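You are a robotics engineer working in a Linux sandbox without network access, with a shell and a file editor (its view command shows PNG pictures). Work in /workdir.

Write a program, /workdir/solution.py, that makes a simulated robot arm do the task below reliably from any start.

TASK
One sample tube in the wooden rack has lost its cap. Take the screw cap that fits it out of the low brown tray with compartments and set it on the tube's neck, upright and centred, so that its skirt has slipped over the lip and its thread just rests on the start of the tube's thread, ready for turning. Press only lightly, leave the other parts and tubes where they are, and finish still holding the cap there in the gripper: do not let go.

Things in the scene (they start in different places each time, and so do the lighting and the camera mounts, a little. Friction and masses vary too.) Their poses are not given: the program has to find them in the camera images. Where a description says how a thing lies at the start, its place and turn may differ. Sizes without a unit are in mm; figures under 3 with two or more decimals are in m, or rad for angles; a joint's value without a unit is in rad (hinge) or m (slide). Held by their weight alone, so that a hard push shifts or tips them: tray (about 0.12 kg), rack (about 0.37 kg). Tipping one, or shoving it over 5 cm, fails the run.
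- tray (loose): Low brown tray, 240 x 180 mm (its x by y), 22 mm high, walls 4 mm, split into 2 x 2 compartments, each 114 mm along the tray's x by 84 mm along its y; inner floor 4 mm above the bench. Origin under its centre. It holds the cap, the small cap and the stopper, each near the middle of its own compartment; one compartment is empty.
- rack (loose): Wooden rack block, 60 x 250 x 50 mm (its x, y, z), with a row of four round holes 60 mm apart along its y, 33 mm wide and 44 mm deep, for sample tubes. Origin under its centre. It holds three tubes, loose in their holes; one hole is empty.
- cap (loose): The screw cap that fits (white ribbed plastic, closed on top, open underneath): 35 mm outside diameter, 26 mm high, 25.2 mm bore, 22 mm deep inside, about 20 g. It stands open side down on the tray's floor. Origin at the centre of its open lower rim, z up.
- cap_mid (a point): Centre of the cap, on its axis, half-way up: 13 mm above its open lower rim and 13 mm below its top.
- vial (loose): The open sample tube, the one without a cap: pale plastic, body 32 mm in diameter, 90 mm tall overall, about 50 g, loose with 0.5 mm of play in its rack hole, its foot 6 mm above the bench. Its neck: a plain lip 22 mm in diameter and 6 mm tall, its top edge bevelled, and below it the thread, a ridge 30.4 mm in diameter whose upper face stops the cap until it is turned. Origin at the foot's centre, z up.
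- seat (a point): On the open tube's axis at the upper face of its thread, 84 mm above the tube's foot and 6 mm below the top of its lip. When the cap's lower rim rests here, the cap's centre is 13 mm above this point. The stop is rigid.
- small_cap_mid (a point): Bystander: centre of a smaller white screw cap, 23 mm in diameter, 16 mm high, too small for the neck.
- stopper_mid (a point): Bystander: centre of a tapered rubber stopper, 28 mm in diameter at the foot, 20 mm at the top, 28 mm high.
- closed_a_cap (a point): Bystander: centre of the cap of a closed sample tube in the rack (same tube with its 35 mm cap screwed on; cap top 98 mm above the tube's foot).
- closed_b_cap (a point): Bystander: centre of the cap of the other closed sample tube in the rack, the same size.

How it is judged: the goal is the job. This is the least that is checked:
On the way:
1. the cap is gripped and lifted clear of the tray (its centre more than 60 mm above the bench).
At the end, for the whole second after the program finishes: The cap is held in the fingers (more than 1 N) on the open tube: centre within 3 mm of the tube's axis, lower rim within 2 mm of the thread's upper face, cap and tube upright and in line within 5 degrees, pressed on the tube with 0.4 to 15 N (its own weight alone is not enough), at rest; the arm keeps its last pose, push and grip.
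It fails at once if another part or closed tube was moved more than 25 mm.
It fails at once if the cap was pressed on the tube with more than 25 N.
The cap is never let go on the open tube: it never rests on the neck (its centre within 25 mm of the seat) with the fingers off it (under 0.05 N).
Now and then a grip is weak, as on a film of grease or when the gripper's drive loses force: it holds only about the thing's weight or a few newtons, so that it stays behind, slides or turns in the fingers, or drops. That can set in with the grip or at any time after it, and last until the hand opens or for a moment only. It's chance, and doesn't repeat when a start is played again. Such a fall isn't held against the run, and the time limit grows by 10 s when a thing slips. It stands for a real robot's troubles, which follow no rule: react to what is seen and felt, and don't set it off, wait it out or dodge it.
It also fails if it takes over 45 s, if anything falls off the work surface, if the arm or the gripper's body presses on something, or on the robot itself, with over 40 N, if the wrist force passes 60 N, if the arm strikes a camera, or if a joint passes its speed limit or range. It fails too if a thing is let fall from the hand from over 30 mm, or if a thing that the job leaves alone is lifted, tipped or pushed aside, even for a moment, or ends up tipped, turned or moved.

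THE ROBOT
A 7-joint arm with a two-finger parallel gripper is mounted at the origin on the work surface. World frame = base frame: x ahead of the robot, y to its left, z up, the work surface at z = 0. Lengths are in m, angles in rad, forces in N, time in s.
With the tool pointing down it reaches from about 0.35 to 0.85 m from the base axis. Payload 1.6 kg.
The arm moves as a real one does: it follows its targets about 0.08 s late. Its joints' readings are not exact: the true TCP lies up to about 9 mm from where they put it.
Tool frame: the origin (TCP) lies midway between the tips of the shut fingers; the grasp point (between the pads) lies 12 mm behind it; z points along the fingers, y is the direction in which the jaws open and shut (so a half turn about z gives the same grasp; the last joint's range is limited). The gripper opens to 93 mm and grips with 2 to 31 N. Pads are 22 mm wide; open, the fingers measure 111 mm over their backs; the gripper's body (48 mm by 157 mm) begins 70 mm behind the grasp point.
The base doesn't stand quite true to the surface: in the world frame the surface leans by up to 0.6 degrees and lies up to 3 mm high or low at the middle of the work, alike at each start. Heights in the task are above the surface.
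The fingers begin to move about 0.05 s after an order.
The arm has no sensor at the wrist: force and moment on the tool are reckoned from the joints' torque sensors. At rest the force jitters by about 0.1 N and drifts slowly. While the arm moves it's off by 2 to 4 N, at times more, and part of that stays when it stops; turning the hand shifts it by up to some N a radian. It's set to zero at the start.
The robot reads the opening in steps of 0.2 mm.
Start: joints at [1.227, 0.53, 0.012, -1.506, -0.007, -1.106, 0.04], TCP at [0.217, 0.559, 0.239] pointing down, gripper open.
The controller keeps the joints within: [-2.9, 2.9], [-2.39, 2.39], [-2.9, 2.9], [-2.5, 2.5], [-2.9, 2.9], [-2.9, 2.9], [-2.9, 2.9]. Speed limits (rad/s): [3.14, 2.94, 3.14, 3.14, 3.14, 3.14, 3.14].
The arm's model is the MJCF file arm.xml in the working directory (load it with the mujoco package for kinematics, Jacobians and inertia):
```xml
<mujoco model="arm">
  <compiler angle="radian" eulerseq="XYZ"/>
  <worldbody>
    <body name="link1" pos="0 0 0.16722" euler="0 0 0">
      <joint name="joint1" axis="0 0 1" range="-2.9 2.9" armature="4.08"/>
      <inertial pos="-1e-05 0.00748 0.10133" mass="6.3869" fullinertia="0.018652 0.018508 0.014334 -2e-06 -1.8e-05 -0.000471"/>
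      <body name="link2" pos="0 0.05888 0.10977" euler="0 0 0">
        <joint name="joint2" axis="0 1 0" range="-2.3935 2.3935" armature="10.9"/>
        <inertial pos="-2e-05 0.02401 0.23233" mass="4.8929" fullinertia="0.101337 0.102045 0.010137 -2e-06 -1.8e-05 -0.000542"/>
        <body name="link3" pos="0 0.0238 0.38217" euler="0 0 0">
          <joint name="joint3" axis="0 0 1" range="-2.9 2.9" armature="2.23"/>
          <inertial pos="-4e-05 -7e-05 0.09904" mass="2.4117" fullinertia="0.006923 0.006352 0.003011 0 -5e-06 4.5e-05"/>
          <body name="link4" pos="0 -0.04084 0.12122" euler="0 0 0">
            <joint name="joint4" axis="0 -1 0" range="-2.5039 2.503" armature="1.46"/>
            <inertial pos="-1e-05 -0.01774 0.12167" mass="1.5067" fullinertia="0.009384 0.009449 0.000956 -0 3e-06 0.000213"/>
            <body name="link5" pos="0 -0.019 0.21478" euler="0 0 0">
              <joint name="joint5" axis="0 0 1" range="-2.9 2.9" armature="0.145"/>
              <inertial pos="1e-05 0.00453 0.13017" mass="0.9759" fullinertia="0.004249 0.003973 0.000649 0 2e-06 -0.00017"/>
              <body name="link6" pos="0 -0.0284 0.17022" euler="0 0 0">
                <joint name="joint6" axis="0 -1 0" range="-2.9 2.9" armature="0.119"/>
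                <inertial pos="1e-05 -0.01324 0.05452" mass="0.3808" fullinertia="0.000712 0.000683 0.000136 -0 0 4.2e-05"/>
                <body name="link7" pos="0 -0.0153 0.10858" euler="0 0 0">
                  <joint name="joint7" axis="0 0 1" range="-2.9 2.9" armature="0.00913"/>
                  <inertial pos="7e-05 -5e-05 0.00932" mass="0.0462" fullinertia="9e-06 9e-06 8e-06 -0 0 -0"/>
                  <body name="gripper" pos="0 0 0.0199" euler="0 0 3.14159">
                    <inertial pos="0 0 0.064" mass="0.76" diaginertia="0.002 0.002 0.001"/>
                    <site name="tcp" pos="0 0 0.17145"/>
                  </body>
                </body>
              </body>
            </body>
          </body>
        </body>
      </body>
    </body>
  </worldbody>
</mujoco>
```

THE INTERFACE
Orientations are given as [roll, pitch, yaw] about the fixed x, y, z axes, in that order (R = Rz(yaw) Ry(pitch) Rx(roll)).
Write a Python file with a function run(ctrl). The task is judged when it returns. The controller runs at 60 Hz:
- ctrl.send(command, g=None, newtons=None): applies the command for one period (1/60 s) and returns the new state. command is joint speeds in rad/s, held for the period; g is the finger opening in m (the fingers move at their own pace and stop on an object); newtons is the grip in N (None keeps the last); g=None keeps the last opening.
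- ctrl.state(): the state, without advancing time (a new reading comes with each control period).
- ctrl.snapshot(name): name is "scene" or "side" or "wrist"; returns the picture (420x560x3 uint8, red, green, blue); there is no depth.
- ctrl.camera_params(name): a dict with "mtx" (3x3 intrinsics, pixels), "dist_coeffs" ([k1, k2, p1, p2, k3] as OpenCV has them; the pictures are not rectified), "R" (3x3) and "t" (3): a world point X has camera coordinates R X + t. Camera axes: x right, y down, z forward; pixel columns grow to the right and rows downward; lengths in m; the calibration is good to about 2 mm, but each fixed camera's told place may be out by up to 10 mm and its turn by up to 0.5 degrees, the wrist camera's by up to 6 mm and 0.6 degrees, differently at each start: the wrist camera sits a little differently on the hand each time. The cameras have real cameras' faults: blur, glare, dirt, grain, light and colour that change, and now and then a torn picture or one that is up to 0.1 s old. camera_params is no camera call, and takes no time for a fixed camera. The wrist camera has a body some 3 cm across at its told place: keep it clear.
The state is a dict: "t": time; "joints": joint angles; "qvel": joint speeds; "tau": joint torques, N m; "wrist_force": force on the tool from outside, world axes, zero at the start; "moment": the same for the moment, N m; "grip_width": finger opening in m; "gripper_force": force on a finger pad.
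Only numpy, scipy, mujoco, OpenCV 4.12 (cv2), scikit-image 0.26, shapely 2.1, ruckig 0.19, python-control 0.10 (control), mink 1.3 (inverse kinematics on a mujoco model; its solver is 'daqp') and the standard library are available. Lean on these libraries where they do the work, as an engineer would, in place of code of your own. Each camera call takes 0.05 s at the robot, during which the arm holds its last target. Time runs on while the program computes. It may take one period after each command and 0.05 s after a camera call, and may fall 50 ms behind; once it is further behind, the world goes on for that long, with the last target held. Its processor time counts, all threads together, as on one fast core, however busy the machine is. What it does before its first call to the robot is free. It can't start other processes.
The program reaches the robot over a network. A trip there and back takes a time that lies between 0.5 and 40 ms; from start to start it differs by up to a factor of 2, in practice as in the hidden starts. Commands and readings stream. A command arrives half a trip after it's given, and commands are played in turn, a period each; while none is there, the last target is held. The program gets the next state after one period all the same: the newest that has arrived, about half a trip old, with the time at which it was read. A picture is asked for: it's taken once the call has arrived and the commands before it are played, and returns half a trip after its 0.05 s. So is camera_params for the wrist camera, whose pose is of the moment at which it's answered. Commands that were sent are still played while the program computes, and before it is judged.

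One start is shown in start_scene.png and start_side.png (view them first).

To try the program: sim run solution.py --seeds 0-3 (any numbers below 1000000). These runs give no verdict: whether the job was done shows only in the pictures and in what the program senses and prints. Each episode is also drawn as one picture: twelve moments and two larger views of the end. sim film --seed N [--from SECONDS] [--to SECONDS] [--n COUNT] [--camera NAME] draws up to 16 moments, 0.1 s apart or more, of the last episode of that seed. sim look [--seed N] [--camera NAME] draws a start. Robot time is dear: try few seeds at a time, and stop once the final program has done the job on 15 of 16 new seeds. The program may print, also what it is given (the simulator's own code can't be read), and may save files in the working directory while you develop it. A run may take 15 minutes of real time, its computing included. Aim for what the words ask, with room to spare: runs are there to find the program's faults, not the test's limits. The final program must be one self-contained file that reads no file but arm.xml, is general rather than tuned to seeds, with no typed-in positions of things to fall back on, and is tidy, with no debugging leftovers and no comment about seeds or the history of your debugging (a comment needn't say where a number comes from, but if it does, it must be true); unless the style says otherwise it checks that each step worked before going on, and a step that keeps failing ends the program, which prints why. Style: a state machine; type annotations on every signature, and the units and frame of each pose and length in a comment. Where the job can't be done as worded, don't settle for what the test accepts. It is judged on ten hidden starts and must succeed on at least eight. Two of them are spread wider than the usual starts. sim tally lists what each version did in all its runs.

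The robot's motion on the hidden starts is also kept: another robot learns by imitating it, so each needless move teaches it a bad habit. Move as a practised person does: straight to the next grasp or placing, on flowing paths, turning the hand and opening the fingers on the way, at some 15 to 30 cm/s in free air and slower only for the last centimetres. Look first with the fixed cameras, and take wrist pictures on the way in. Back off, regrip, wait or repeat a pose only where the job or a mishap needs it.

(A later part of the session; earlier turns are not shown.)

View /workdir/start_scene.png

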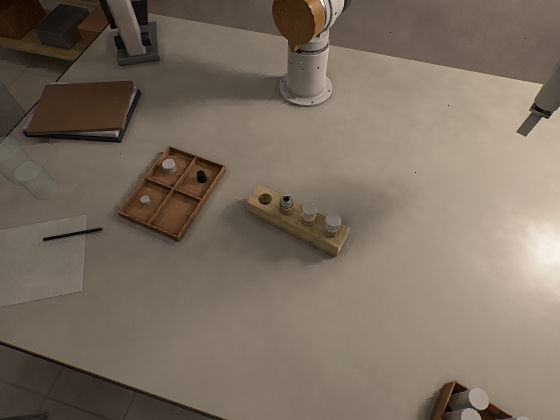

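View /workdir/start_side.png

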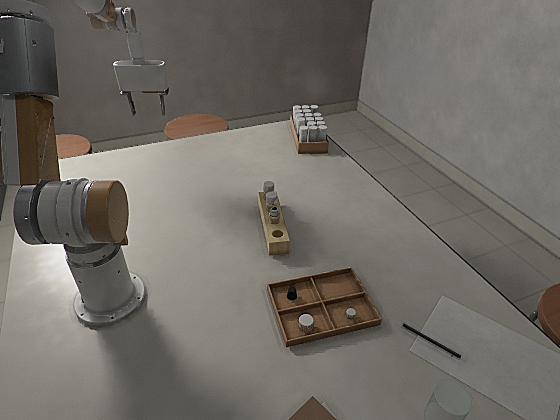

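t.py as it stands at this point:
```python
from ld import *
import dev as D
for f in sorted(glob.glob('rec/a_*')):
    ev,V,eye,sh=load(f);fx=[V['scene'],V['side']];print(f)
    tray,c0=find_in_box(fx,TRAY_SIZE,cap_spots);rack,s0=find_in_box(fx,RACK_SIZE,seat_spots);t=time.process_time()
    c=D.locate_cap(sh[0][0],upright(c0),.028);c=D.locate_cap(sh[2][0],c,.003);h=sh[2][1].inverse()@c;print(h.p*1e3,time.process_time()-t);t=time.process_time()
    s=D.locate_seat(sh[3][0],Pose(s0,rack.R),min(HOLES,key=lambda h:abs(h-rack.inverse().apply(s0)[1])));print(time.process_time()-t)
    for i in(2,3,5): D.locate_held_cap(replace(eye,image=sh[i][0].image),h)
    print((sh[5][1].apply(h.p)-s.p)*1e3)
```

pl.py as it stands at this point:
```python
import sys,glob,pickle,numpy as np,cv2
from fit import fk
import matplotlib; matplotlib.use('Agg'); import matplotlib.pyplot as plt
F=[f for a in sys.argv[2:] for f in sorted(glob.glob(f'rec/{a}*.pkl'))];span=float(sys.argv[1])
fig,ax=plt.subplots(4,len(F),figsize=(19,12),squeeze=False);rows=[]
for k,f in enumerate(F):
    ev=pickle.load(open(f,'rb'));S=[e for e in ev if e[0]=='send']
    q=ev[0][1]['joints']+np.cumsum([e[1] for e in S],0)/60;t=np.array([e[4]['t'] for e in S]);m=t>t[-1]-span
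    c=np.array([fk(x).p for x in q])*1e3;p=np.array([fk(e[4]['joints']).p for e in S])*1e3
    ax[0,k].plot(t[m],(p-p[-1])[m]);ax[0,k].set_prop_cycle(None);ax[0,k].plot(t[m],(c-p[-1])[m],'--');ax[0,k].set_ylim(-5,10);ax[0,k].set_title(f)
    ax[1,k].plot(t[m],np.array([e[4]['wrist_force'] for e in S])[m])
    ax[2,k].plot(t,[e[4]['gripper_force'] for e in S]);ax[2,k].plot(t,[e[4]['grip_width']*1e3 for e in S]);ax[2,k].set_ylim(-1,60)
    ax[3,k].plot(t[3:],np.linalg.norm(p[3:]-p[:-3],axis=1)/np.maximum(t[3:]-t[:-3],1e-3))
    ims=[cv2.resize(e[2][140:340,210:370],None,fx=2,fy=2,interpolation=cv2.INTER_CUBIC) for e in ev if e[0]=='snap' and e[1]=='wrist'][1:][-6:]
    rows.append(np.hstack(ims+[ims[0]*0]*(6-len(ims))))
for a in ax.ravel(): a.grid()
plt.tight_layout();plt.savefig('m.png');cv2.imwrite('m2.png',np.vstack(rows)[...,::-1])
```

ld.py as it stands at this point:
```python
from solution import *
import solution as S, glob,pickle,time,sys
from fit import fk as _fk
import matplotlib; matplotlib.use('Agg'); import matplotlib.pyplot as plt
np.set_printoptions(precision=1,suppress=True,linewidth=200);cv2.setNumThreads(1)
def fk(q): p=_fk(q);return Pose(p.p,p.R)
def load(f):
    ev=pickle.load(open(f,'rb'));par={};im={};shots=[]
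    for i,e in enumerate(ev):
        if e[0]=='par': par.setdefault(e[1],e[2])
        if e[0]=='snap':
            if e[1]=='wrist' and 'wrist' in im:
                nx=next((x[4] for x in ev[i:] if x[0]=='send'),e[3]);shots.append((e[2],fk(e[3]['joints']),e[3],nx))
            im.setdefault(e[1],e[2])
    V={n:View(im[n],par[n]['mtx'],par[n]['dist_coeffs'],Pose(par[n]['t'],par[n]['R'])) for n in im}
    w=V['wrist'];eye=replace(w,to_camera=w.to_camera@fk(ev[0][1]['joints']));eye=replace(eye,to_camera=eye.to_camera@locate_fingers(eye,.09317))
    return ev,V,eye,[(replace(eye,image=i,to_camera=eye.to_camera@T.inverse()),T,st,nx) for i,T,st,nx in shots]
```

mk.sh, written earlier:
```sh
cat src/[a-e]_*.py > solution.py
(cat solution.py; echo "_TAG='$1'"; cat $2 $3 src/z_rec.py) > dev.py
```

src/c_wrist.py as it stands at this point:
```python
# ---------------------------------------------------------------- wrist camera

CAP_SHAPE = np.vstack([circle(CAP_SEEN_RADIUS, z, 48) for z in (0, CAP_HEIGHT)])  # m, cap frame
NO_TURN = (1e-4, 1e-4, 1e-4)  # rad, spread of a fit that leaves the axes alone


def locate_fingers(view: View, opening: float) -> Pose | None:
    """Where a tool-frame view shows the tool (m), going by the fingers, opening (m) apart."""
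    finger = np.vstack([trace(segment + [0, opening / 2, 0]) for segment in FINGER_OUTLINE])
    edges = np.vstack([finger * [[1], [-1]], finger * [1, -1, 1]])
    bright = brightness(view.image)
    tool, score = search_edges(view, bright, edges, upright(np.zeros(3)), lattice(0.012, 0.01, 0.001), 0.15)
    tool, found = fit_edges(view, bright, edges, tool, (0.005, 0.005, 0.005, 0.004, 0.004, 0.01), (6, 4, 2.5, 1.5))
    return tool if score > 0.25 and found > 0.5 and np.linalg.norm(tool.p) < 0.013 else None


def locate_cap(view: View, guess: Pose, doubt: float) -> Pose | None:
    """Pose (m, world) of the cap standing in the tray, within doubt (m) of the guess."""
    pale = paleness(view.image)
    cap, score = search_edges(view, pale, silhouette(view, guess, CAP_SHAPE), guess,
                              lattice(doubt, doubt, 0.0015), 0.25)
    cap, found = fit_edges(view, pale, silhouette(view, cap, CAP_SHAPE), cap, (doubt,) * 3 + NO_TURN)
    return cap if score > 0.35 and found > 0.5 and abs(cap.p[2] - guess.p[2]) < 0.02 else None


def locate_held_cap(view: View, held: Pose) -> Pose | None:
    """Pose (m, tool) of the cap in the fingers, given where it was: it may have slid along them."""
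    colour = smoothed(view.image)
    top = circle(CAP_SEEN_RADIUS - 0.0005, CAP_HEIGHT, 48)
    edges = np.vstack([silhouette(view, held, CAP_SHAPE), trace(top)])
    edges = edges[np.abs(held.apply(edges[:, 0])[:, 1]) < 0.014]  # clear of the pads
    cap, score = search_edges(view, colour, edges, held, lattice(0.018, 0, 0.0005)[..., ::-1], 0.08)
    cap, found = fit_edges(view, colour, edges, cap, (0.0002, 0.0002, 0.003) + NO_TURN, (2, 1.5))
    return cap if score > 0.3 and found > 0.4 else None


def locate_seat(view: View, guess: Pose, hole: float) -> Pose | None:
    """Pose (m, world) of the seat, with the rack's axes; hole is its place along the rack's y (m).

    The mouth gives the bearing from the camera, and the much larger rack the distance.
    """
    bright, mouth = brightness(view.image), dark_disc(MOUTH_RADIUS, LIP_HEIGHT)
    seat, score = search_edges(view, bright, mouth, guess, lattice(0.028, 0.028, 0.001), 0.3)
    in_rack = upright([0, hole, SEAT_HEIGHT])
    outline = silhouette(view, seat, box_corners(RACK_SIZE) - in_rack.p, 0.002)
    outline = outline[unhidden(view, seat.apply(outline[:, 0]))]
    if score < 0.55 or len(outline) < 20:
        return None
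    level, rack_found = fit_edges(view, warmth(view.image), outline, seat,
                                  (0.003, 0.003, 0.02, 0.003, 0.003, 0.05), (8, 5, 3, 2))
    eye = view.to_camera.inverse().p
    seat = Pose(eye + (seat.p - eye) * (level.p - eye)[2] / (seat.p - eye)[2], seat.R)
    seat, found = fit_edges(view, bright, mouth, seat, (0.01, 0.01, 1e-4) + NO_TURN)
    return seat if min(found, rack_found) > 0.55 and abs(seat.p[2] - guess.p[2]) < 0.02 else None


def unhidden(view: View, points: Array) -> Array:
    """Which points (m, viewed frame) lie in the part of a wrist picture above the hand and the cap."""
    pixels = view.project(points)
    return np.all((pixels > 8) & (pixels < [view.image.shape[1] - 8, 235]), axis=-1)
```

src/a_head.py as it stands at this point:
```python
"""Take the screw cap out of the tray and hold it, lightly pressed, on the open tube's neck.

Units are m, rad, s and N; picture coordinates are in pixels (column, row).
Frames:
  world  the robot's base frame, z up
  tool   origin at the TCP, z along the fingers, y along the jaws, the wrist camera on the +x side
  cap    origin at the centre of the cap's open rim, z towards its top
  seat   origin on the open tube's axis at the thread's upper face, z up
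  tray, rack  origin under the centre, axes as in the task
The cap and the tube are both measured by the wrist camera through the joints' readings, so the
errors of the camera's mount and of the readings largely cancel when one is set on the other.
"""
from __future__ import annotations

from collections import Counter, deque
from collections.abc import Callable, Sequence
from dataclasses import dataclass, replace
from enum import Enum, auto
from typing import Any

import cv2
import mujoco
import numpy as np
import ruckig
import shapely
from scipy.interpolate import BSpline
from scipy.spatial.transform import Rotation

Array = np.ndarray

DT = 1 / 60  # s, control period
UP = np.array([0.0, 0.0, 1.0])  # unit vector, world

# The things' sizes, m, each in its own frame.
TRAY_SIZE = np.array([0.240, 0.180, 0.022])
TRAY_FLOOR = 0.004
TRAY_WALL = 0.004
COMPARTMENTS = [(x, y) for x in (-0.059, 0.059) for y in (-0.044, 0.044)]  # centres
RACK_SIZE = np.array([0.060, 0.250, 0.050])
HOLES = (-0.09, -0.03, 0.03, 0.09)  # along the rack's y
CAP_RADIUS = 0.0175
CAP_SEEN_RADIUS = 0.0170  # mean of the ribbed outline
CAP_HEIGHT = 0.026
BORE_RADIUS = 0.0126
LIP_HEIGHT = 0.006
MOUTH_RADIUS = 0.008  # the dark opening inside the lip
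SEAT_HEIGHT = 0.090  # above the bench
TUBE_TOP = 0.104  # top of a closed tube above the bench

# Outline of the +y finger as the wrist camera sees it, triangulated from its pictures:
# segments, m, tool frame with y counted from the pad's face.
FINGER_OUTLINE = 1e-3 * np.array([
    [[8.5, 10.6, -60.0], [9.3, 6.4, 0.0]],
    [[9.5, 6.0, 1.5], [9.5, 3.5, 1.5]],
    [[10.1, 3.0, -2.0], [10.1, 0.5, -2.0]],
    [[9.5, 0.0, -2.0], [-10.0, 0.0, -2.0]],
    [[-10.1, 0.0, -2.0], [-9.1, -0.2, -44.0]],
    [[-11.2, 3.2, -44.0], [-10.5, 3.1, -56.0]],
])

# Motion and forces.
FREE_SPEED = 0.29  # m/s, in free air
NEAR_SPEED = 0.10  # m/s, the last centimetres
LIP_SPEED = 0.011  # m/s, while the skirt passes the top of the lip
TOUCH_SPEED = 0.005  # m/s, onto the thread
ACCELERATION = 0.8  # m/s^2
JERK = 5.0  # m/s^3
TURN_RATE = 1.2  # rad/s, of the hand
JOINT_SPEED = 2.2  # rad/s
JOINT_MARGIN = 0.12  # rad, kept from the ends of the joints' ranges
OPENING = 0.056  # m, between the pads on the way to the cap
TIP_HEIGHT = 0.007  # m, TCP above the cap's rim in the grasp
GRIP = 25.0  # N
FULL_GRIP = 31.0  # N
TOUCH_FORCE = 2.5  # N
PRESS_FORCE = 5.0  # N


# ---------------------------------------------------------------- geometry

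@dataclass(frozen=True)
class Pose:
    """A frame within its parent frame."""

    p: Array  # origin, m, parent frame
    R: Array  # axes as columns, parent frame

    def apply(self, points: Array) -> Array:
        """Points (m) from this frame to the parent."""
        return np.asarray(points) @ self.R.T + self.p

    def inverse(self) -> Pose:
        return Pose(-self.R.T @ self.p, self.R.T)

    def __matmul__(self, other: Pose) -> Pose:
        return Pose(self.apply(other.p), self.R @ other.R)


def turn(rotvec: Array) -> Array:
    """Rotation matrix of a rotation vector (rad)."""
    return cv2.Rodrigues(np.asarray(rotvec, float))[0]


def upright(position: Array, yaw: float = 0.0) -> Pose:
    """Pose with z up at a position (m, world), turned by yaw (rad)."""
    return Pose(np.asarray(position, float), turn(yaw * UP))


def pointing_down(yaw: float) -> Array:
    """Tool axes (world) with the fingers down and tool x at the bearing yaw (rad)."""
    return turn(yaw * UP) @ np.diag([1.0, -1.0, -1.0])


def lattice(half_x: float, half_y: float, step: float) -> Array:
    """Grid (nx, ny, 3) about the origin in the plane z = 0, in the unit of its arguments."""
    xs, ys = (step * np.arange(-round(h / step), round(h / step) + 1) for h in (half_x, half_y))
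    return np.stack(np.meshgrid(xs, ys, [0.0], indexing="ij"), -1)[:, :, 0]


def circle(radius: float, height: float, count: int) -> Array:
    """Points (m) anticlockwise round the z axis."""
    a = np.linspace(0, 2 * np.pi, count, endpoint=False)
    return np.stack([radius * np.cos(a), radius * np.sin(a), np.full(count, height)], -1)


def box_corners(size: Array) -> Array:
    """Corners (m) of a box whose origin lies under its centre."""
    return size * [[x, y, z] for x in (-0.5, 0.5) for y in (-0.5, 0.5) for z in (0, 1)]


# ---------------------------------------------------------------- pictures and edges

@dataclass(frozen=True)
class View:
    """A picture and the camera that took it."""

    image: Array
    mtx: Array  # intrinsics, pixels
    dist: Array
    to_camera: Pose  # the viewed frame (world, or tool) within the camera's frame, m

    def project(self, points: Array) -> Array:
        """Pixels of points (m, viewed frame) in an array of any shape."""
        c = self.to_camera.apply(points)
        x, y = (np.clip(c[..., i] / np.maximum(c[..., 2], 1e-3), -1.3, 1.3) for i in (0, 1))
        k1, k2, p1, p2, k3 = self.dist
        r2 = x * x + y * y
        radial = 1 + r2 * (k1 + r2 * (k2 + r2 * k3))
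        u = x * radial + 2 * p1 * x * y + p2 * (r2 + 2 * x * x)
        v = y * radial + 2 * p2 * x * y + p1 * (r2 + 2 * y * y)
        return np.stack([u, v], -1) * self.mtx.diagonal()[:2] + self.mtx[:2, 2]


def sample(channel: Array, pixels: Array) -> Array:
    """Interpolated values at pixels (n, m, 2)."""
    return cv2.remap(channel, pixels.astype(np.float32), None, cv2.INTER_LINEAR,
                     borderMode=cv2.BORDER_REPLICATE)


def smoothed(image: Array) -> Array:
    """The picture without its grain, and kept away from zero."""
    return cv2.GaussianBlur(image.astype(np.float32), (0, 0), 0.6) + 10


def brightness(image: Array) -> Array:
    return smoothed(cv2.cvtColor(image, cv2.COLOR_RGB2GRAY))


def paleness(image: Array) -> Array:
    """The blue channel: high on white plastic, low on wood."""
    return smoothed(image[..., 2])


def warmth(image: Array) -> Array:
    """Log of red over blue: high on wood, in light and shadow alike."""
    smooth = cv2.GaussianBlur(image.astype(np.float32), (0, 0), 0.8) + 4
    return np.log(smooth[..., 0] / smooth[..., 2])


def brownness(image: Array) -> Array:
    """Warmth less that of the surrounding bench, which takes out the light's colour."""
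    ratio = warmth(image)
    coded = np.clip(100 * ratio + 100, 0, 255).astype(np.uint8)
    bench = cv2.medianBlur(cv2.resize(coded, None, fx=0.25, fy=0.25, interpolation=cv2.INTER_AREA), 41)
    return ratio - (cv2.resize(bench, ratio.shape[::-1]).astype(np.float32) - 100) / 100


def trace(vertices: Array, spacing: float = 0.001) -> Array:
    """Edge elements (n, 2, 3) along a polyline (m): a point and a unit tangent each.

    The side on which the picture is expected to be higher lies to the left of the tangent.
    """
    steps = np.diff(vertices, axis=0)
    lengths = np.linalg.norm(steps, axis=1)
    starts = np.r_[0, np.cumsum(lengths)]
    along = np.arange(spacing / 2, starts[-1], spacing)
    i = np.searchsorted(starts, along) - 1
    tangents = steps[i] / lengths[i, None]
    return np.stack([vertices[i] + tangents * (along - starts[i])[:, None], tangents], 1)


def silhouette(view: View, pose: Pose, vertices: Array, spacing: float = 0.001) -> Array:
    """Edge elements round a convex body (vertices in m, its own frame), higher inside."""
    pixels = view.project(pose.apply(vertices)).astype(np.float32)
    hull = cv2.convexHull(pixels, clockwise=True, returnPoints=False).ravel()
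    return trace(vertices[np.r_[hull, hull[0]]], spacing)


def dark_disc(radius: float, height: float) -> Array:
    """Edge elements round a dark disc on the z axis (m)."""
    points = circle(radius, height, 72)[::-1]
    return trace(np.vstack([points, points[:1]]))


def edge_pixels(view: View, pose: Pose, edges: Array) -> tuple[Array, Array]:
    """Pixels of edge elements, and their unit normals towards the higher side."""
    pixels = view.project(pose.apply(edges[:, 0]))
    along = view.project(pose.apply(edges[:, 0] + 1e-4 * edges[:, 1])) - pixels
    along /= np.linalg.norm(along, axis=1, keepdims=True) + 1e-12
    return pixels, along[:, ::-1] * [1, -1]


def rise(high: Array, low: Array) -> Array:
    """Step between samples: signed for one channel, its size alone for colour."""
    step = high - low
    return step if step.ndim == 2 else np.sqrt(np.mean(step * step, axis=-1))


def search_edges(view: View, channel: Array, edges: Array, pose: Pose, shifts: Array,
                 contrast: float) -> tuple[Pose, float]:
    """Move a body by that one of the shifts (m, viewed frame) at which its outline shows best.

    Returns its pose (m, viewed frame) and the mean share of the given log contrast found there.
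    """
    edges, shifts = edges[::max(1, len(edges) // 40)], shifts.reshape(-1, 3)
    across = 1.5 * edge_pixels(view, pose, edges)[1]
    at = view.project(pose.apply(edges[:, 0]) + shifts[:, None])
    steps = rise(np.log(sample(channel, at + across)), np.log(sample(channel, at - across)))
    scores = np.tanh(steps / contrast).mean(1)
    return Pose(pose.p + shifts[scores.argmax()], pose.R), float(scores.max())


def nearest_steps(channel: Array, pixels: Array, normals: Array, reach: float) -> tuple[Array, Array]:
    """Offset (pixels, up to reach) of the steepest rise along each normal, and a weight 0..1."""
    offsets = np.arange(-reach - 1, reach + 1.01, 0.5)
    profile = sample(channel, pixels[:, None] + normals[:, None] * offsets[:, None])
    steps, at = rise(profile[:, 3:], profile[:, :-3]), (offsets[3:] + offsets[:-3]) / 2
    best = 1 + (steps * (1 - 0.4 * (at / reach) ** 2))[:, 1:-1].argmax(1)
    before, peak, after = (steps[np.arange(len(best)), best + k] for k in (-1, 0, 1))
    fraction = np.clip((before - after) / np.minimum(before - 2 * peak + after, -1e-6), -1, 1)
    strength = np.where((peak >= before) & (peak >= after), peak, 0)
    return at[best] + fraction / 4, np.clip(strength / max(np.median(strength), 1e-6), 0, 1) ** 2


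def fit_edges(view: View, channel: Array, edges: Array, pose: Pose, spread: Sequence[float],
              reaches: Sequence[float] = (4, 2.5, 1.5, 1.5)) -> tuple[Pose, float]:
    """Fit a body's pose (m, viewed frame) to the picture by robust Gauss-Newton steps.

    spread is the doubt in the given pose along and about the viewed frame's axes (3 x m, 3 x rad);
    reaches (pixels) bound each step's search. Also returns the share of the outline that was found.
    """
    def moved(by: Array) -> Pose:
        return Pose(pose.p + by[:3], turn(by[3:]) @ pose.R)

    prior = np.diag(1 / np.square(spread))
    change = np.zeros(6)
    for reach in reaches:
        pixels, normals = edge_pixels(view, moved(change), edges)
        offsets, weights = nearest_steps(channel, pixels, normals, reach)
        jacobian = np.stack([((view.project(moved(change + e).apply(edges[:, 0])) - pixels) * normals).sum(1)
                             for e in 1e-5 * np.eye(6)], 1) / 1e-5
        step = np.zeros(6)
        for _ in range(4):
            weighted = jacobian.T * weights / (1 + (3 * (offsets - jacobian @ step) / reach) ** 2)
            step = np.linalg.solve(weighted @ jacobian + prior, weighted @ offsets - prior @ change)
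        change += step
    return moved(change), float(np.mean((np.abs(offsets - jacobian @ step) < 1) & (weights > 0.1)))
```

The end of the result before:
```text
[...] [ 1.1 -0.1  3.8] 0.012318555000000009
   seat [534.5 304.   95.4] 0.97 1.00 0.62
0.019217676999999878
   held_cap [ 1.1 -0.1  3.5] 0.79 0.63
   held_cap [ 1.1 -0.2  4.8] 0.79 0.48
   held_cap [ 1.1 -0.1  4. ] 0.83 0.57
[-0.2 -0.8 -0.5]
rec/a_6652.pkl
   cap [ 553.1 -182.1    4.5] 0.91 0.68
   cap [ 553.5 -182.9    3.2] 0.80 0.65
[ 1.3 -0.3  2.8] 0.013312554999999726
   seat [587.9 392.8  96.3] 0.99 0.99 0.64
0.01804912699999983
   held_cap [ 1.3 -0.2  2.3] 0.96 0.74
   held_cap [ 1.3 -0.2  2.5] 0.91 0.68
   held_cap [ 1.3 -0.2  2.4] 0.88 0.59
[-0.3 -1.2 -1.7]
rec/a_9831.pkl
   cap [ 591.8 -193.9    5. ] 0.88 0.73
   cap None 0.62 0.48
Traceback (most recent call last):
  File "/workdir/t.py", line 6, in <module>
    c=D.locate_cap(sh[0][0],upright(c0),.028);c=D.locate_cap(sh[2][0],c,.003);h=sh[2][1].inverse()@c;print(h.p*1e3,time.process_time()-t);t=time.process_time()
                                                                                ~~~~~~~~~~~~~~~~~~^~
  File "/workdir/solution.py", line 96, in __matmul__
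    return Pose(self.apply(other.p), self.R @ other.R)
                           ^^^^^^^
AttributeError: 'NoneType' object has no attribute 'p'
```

```bash
cd /workdir; sed -i 's/jacobian @ step) < 1) \&/jacobian @ step) < 1.4) \&/' src/a_head.py
sed -i 's/(doubt,) \* 3 + NO_TURN/(doubt, doubt, doubt \/ 5) + NO_TURN/; s/score > 0.35 and found > 0.5 and/score > 0.3 and found > 0.4 and/' src/c_wrist.py
sh mk.sh b src/y_trace.py; cat >> t.py <<'E'
    v=sh[3][0];print('mouth radius',[(r,round((fit_edges(v,brightness(v.image),dark_disc(r,.006),s,(.1,.1,.1)+NO_TURN)[0].p-s.p)[2].item()*1e3,1)) for r in(.0074,.0076,.0078)])
E
python t.py
```

```text
rec/a_5397.pkl
   cap [ 470.9 -132.2    6.9] 0.90 0.80
   cap [ 472.2 -132.1    5.9] 0.59 0.64
[ 2.3 -0.1  2. ] 0.013576894999999922
   seat [534.5 304.   95.4] 0.97 1.00 0.62
0.024756700000000187
   held_cap [ 2.2 -0.1  1.9] 0.80 0.62
   held_cap [ 2.3 -0.3  2.8] 0.79 0.53
   held_cap [ 2.3 -0.3  2.4] 0.85 0.53
[0.3 0.4 1.2]
mouth radius [(0.0074, 6.8), (0.0076, 2.9), (0.0078, -1.9)]
rec/a_6652.pkl
   cap [ 553.1 -182.1    4.4] 0.91 0.70
   cap [ 553.5 -182.3    4. ] 0.80 0.67
[ 2.  -0.4  2. ] 0.013195184999999832
   seat [587.9 392.8  96.3] 0.99 0.99 0.66
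0.019409838000000068
   held_cap [ 1.9 -0.3  1.4] 0.95 0.69
   held_cap [ 1.9 -0.3  1.7] 0.88 0.62
   held_cap [ 2.  -0.2  2.2] 0.86 0.60
[-0.2 -0.5 -0.8]
mouth radius [(0.0074, 8.5), (0.0076, 3.3), (0.0078, -1.1)]
rec/a_9831.pkl
   cap [ 591.8 -194.     4.8] 0.88 0.70
   cap [ 593.  -194.2    4.6] 0.63 0.50
[2.2 0.5 0.3] 0.013454136000000005
   seat [600.8 194.2  95.7] 0.99 0.98 0.82
0.018352116999999613
   held_cap [2.2 0.4 0.8] 0.89 0.44
   held_cap [2.2 0.4 0.8] 0.89 0.47
   held_cap [2.2 0.2 0.4] 0.88 0.56
[ 0.3 -0.4 -1.8]
mouth radius [(0.0074, 7.9), (0.0076, 3.6), (0.0078, -0.9)]
```

```bash
cd /workdir; sed -i 's/MOUTH_RADIUS = 0.008 /MOUTH_RADIUS = 0.0077 /' src/a_head.py; sed -i 's/min(found, rack_found) > 0.55/min(found, rack_found) > 0.45/; s/score > 0.3 and found > 0.4 else/score > 0.45 and found > 0.3 else/' src/c_wrist.py; sh mk.sh b src/y_trace.py; sim run dev.py --seeds 3-8 | grep -v drawn; python pl.py 4.5 b_
```

View /workdir/m.png

```text
seed 3: ran (12.38 s, 0.24 s of it while the program computed)
  peaks (forces smoothed over 0.04 s; joint_speed as a share of its limit): {'wrist_N': 7.16, 'joint_speed': 0.28}
  printed:
       cap [ 495.8 -143.7    7. ] 0.92 0.70
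       cap [ 495.7 -143.9    6.7] 0.94 0.81
       cap [ 496.3 -142.7    6.8] 0.89 0.69
       seat [473.2 352.5  94.5] 0.99 0.91 0.92
       seat [473.2 352.5  94.5] 0.99 0.90 0.96
       held_cap [ 1.3 -0.2  7.9] 0.83 0.55
       held_cap [ 1.2 -0.3  7.5] 0.91 0.65
    The cap is on the tube: rim +2.7 mm from the thread and 0.2 mm off the axis, pressed with 7.6 N, gripped with 25 N.
       end 9.7 s; Fz after [6.1 6.1 6.1 6.2 6.1 6.2 6.1 6.1]
    rec b_9469
seed 4: ran (12.94 s, 0.24 s of it while the program computed)
  peaks (forces smoothed over 0.04 s; joint_speed as a share of its limit): {'wrist_N': 5.64, 'joint_speed': 0.2}
  printed:
       cap [ 610.7 -129.5    7.4] 0.95 0.74
       cap [ 610.5 -129.5    7.2] 0.95 0.76
       cap [ 611.  -129.5    6.5] 0.82 0.57
       seat [577.1 361.   95.8] 0.99 0.92 0.88
       seat [577.1 361.   95.8] 0.99 0.92 0.92
       held_cap [-0.1 -0.1  8.5] 0.89 0.60
       held_cap [-0.1 -0.2  8.1] 0.85 0.63
    The cap is on the tube: rim +0.8 mm from the thread and 0.3 mm off the axis, pressed with 6.5 N, gripped with 25 N.
       end 10.2 s; Fz after [6.3 6.4 6.4 6.3 6.4 6.4 6.4 6.4]
    rec b_3829
seed 5: ran (12.33 s, 0.25 s of it while the program computed)
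  peaks (forces smoothed over 0.04 s; joint_speed as a share of its limit): {'wrist_N': 5.39, 'joint_speed': 0.22}
  printed:
       cap [ 525.3 -166.     6.2] 0.92 0.82
       cap [ 525.2 -166.1    6.1] 0.93 0.73
       cap [ 525.7 -165.9    5.9] 0.93 0.70
       seat [595.3 158.9  94.3] 0.99 0.99 0.85
       seat [595.4 158.9  94.3] 0.99 0.98 0.88
       held_cap [ 0.3 -0.2  8.3] 0.87 0.53
       held_cap [ 0.3 -0.2  7.7] 0.88 0.68
    The cap is on the tube: rim +0.7 mm from the thread and 0.4 mm off the axis, pressed with 7.4 N, gripped with 25 N.
       end 9.6 s; Fz after [7.3 7.3 7.3 7.2 7.2 7.2 7.2 7.2]
    rec b_3778
seed 6: ran (8.92 s, 0.25 s of it while the program computed)
  peaks (forces smoothed over 0.04 s; joint_speed as a share of its limit): {'wrist_N': 21.15, 'joint_speed': 0.21}
  printed:
       cap [ 530.4 -137.7    6.6] 0.92 0.65
       cap [ 530.4 -137.7    6.8] 0.91 0.65
    4.7 s, GRASP: the fingers met something on the way down
       end 6.2 s; Fz after [-0.1 -0.6 -0.8 -0.9 -0.9 -0.8 -0.8 -0.7]
    rec b_4486
seed 7: ran (13.54 s, 0.26 s of it while the program computed)
  peaks (forces smoothed over 0.04 s; joint_speed as a share of its limit): {'wrist_N': 5.75, 'joint_speed': 0.21}
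  printed:
       cap [ 601.8 -202.5    6.4] 0.95 0.82
       cap [ 601.8 -202.3    7.2] 0.89 0.83
       cap [ 602.2 -202.1    6.4] 0.85 0.45
       seat [555.9 326.1  97.2] 0.99 0.99 0.83
       seat [555.9 326.1  97.3] 0.99 1.00 0.83
       held_cap [ 0.2 -0.2  7.9] 0.87 0.66
       held_cap [ 0.2 -0.3  8.2] 0.89 0.63
    The cap is on the tube: rim -0.7 mm from the thread and 0.4 mm off the axis, pressed with 5.8 N, gripped with 25 N.
       end 10.8 s; Fz after [5.9 5.8 5.9 5.8 5.8 5.8 5.8 5.8]
    rec b_5744
seed 8: ran (12.02 s, 0.25 s of it while the program computed)
  peaks (forces smoothed over 0.04 s; joint_speed as a share of its limit): {'wrist_N': 7.21, 'joint_speed': 0.21}
  printed:
       cap [526.3 -77.9   7.3] 0.94 0.79
       cap [526.2 -77.8   7.7] 0.95 0.85
       cap [526.  -77.7   6.9] 0.83 0.52
       seat [464.6 194.5  94. ] 0.99 1.00 0.98
       seat [464.6 194.5  94.1] 0.99 0.98 0.96
       held_cap [-0.3 -0.7  9.2] 0.85 0.64
       held_cap [-0.4 -0.6  9. ] 0.90 0.62
    The cap is on the tube: rim +0.8 mm from the thread and 0.2 mm off the axis, pressed with 7.6 N, gripped with 25 N.
       end 9.3 s; Fz after [7.7 7.7 7.7 7.7 7.7 7.7 7.7 7.7]
    rec b_5313
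6 run
```

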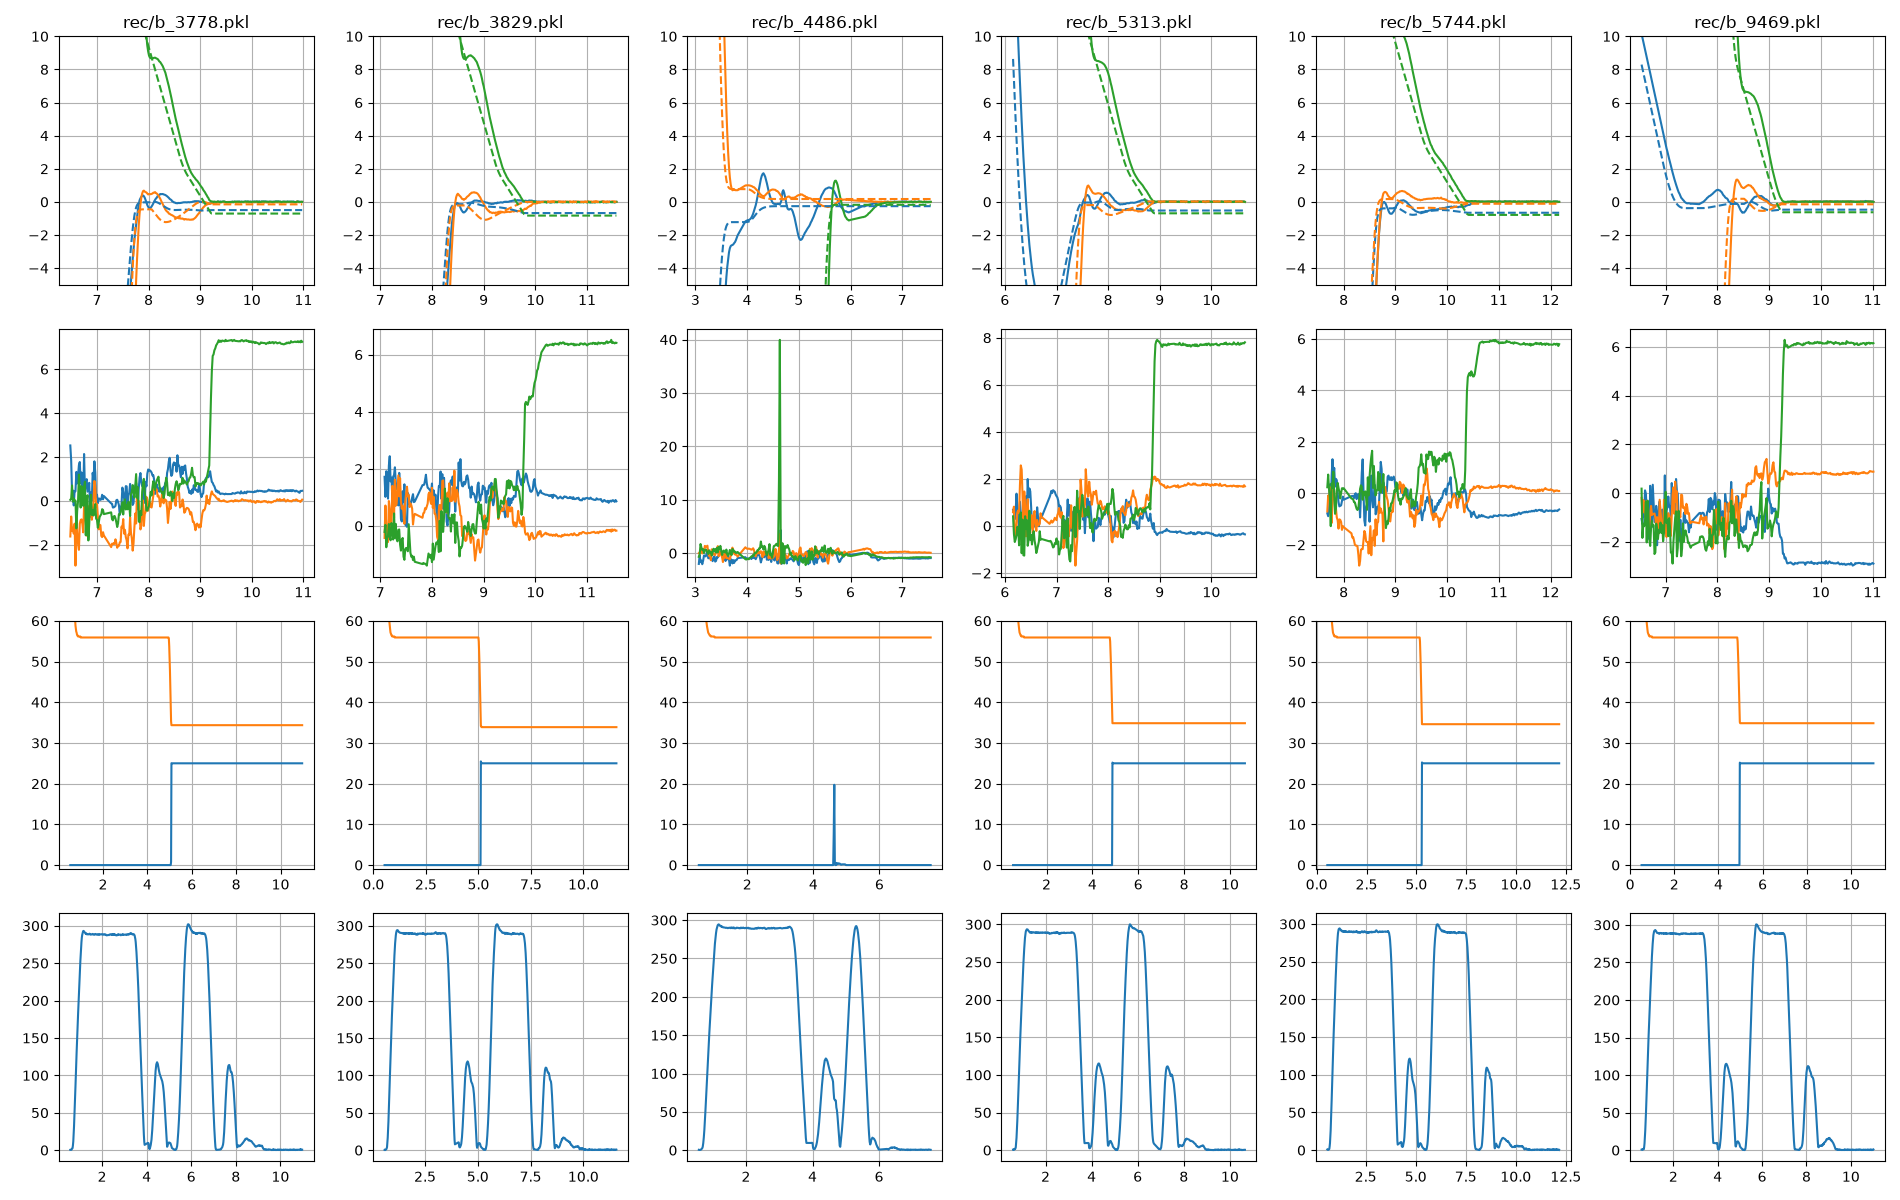

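```bash
cd /workdir; cat > v.py <<'E'
from ld import *
fig,ax=plt.subplots(3,3,figsize=(20,17));ax=ax.ravel()
ev,V,eye,sh=load('rec/b_4486.pkl');fx=[V['scene'],V['side']]
tray,c0=find_in_box(fx,TRAY_SIZE,cap_spots);print(tray.inverse().apply(c0)*1e3)
for e in ev:
    if e[0]=='send' and 4.55<e[4]['t']<4.75: print(fk(e[4]['joints']).p*1e3,e[4]['wrist_force'])
for a,s in zip(ax,sh[2:4]): a.imshow(s[0].image)
ev,V,eye,sh=load('rec/b_9469.pkl');fx=[V['scene'],V['side']]
tray,c0=find_in_box(fx,TRAY_SIZE,cap_spots);rack,s0=find_in_box(fx,RACK_SIZE,seat_spots)
last=[]
of=S.fit_edges
def ff(v,ch,E,*a,**k):
    r=of(v,ch,E,*a,**k);last.append(v.project(r[0].apply(E[:,0])));return r
S.fit_edges=ff
def show(a,v,lim):
    a.imshow(v.image,interpolation='bicubic');[a.plot(*l.T,'r.',ms=2) for l in last];last.clear();a.axis(lim)
c=S.locate_cap(sh[2][0],upright(c0),.028);show(ax[2],sh[2][0],(240,340,280,180))
c=S.locate_cap(sh[3][0],c,.003);show(ax[3],sh[3][0],(240,340,330,230))
h=min(HOLES,key=lambda h:abs(h-rack.inverse().apply(s0)[1]))
s=S.locate_seat(sh[5][0],Pose(s0,rack.R),h);show(ax[4],sh[5][0],(220,360,260,120))
ax[5].imshow(warmth(sh[5][0].image));ax[5].axis((220,360,260,120))
show(ax[6],sh[6][0],(220,360,320,180))
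for a,k in zip(ax[7:],('3829','5744')): show(a,load(f'rec/b_{k}.pkl')[3][6][0],(220,360,320,180)) if not last.clear() else 0
plt.tight_layout();plt.savefig('m.png')
E
python v.py
```

View /workdir/m.png

```text
[-84.3 -47.6   4. ]
[ 530.5 -137.2   25.8] [-0.3 -0.3  1.8]
[ 530.6 -137.2   24.3] [-1.8 -1.3  1.5]
[ 530.6 -137.2   22.8] [-1.9 -0.8  1.4]
[ 530.5 -137.3   21.4] [-1.2  0.7 13.7]
[ 530.5 -137.4   20.5] [-1.7  3.6 40. ]
[ 530.6 -137.5   19.5] [ 4.3 -1.9  2.9]
[ 530.8 -137.5   18.1] [-2.   0.1 -1.9]
[ 531.3 -137.7   17.3] [-0.3 -0.5  1.9]
[ 531.4 -137.7   16.3] [ 0.5 -0.6  1.2]
[ 531.2 -137.7   15.4] [-1.1 -0.5 -1.9]
[ 531.  -137.7   14.7] [-0.2 -0.2  1.4]
```

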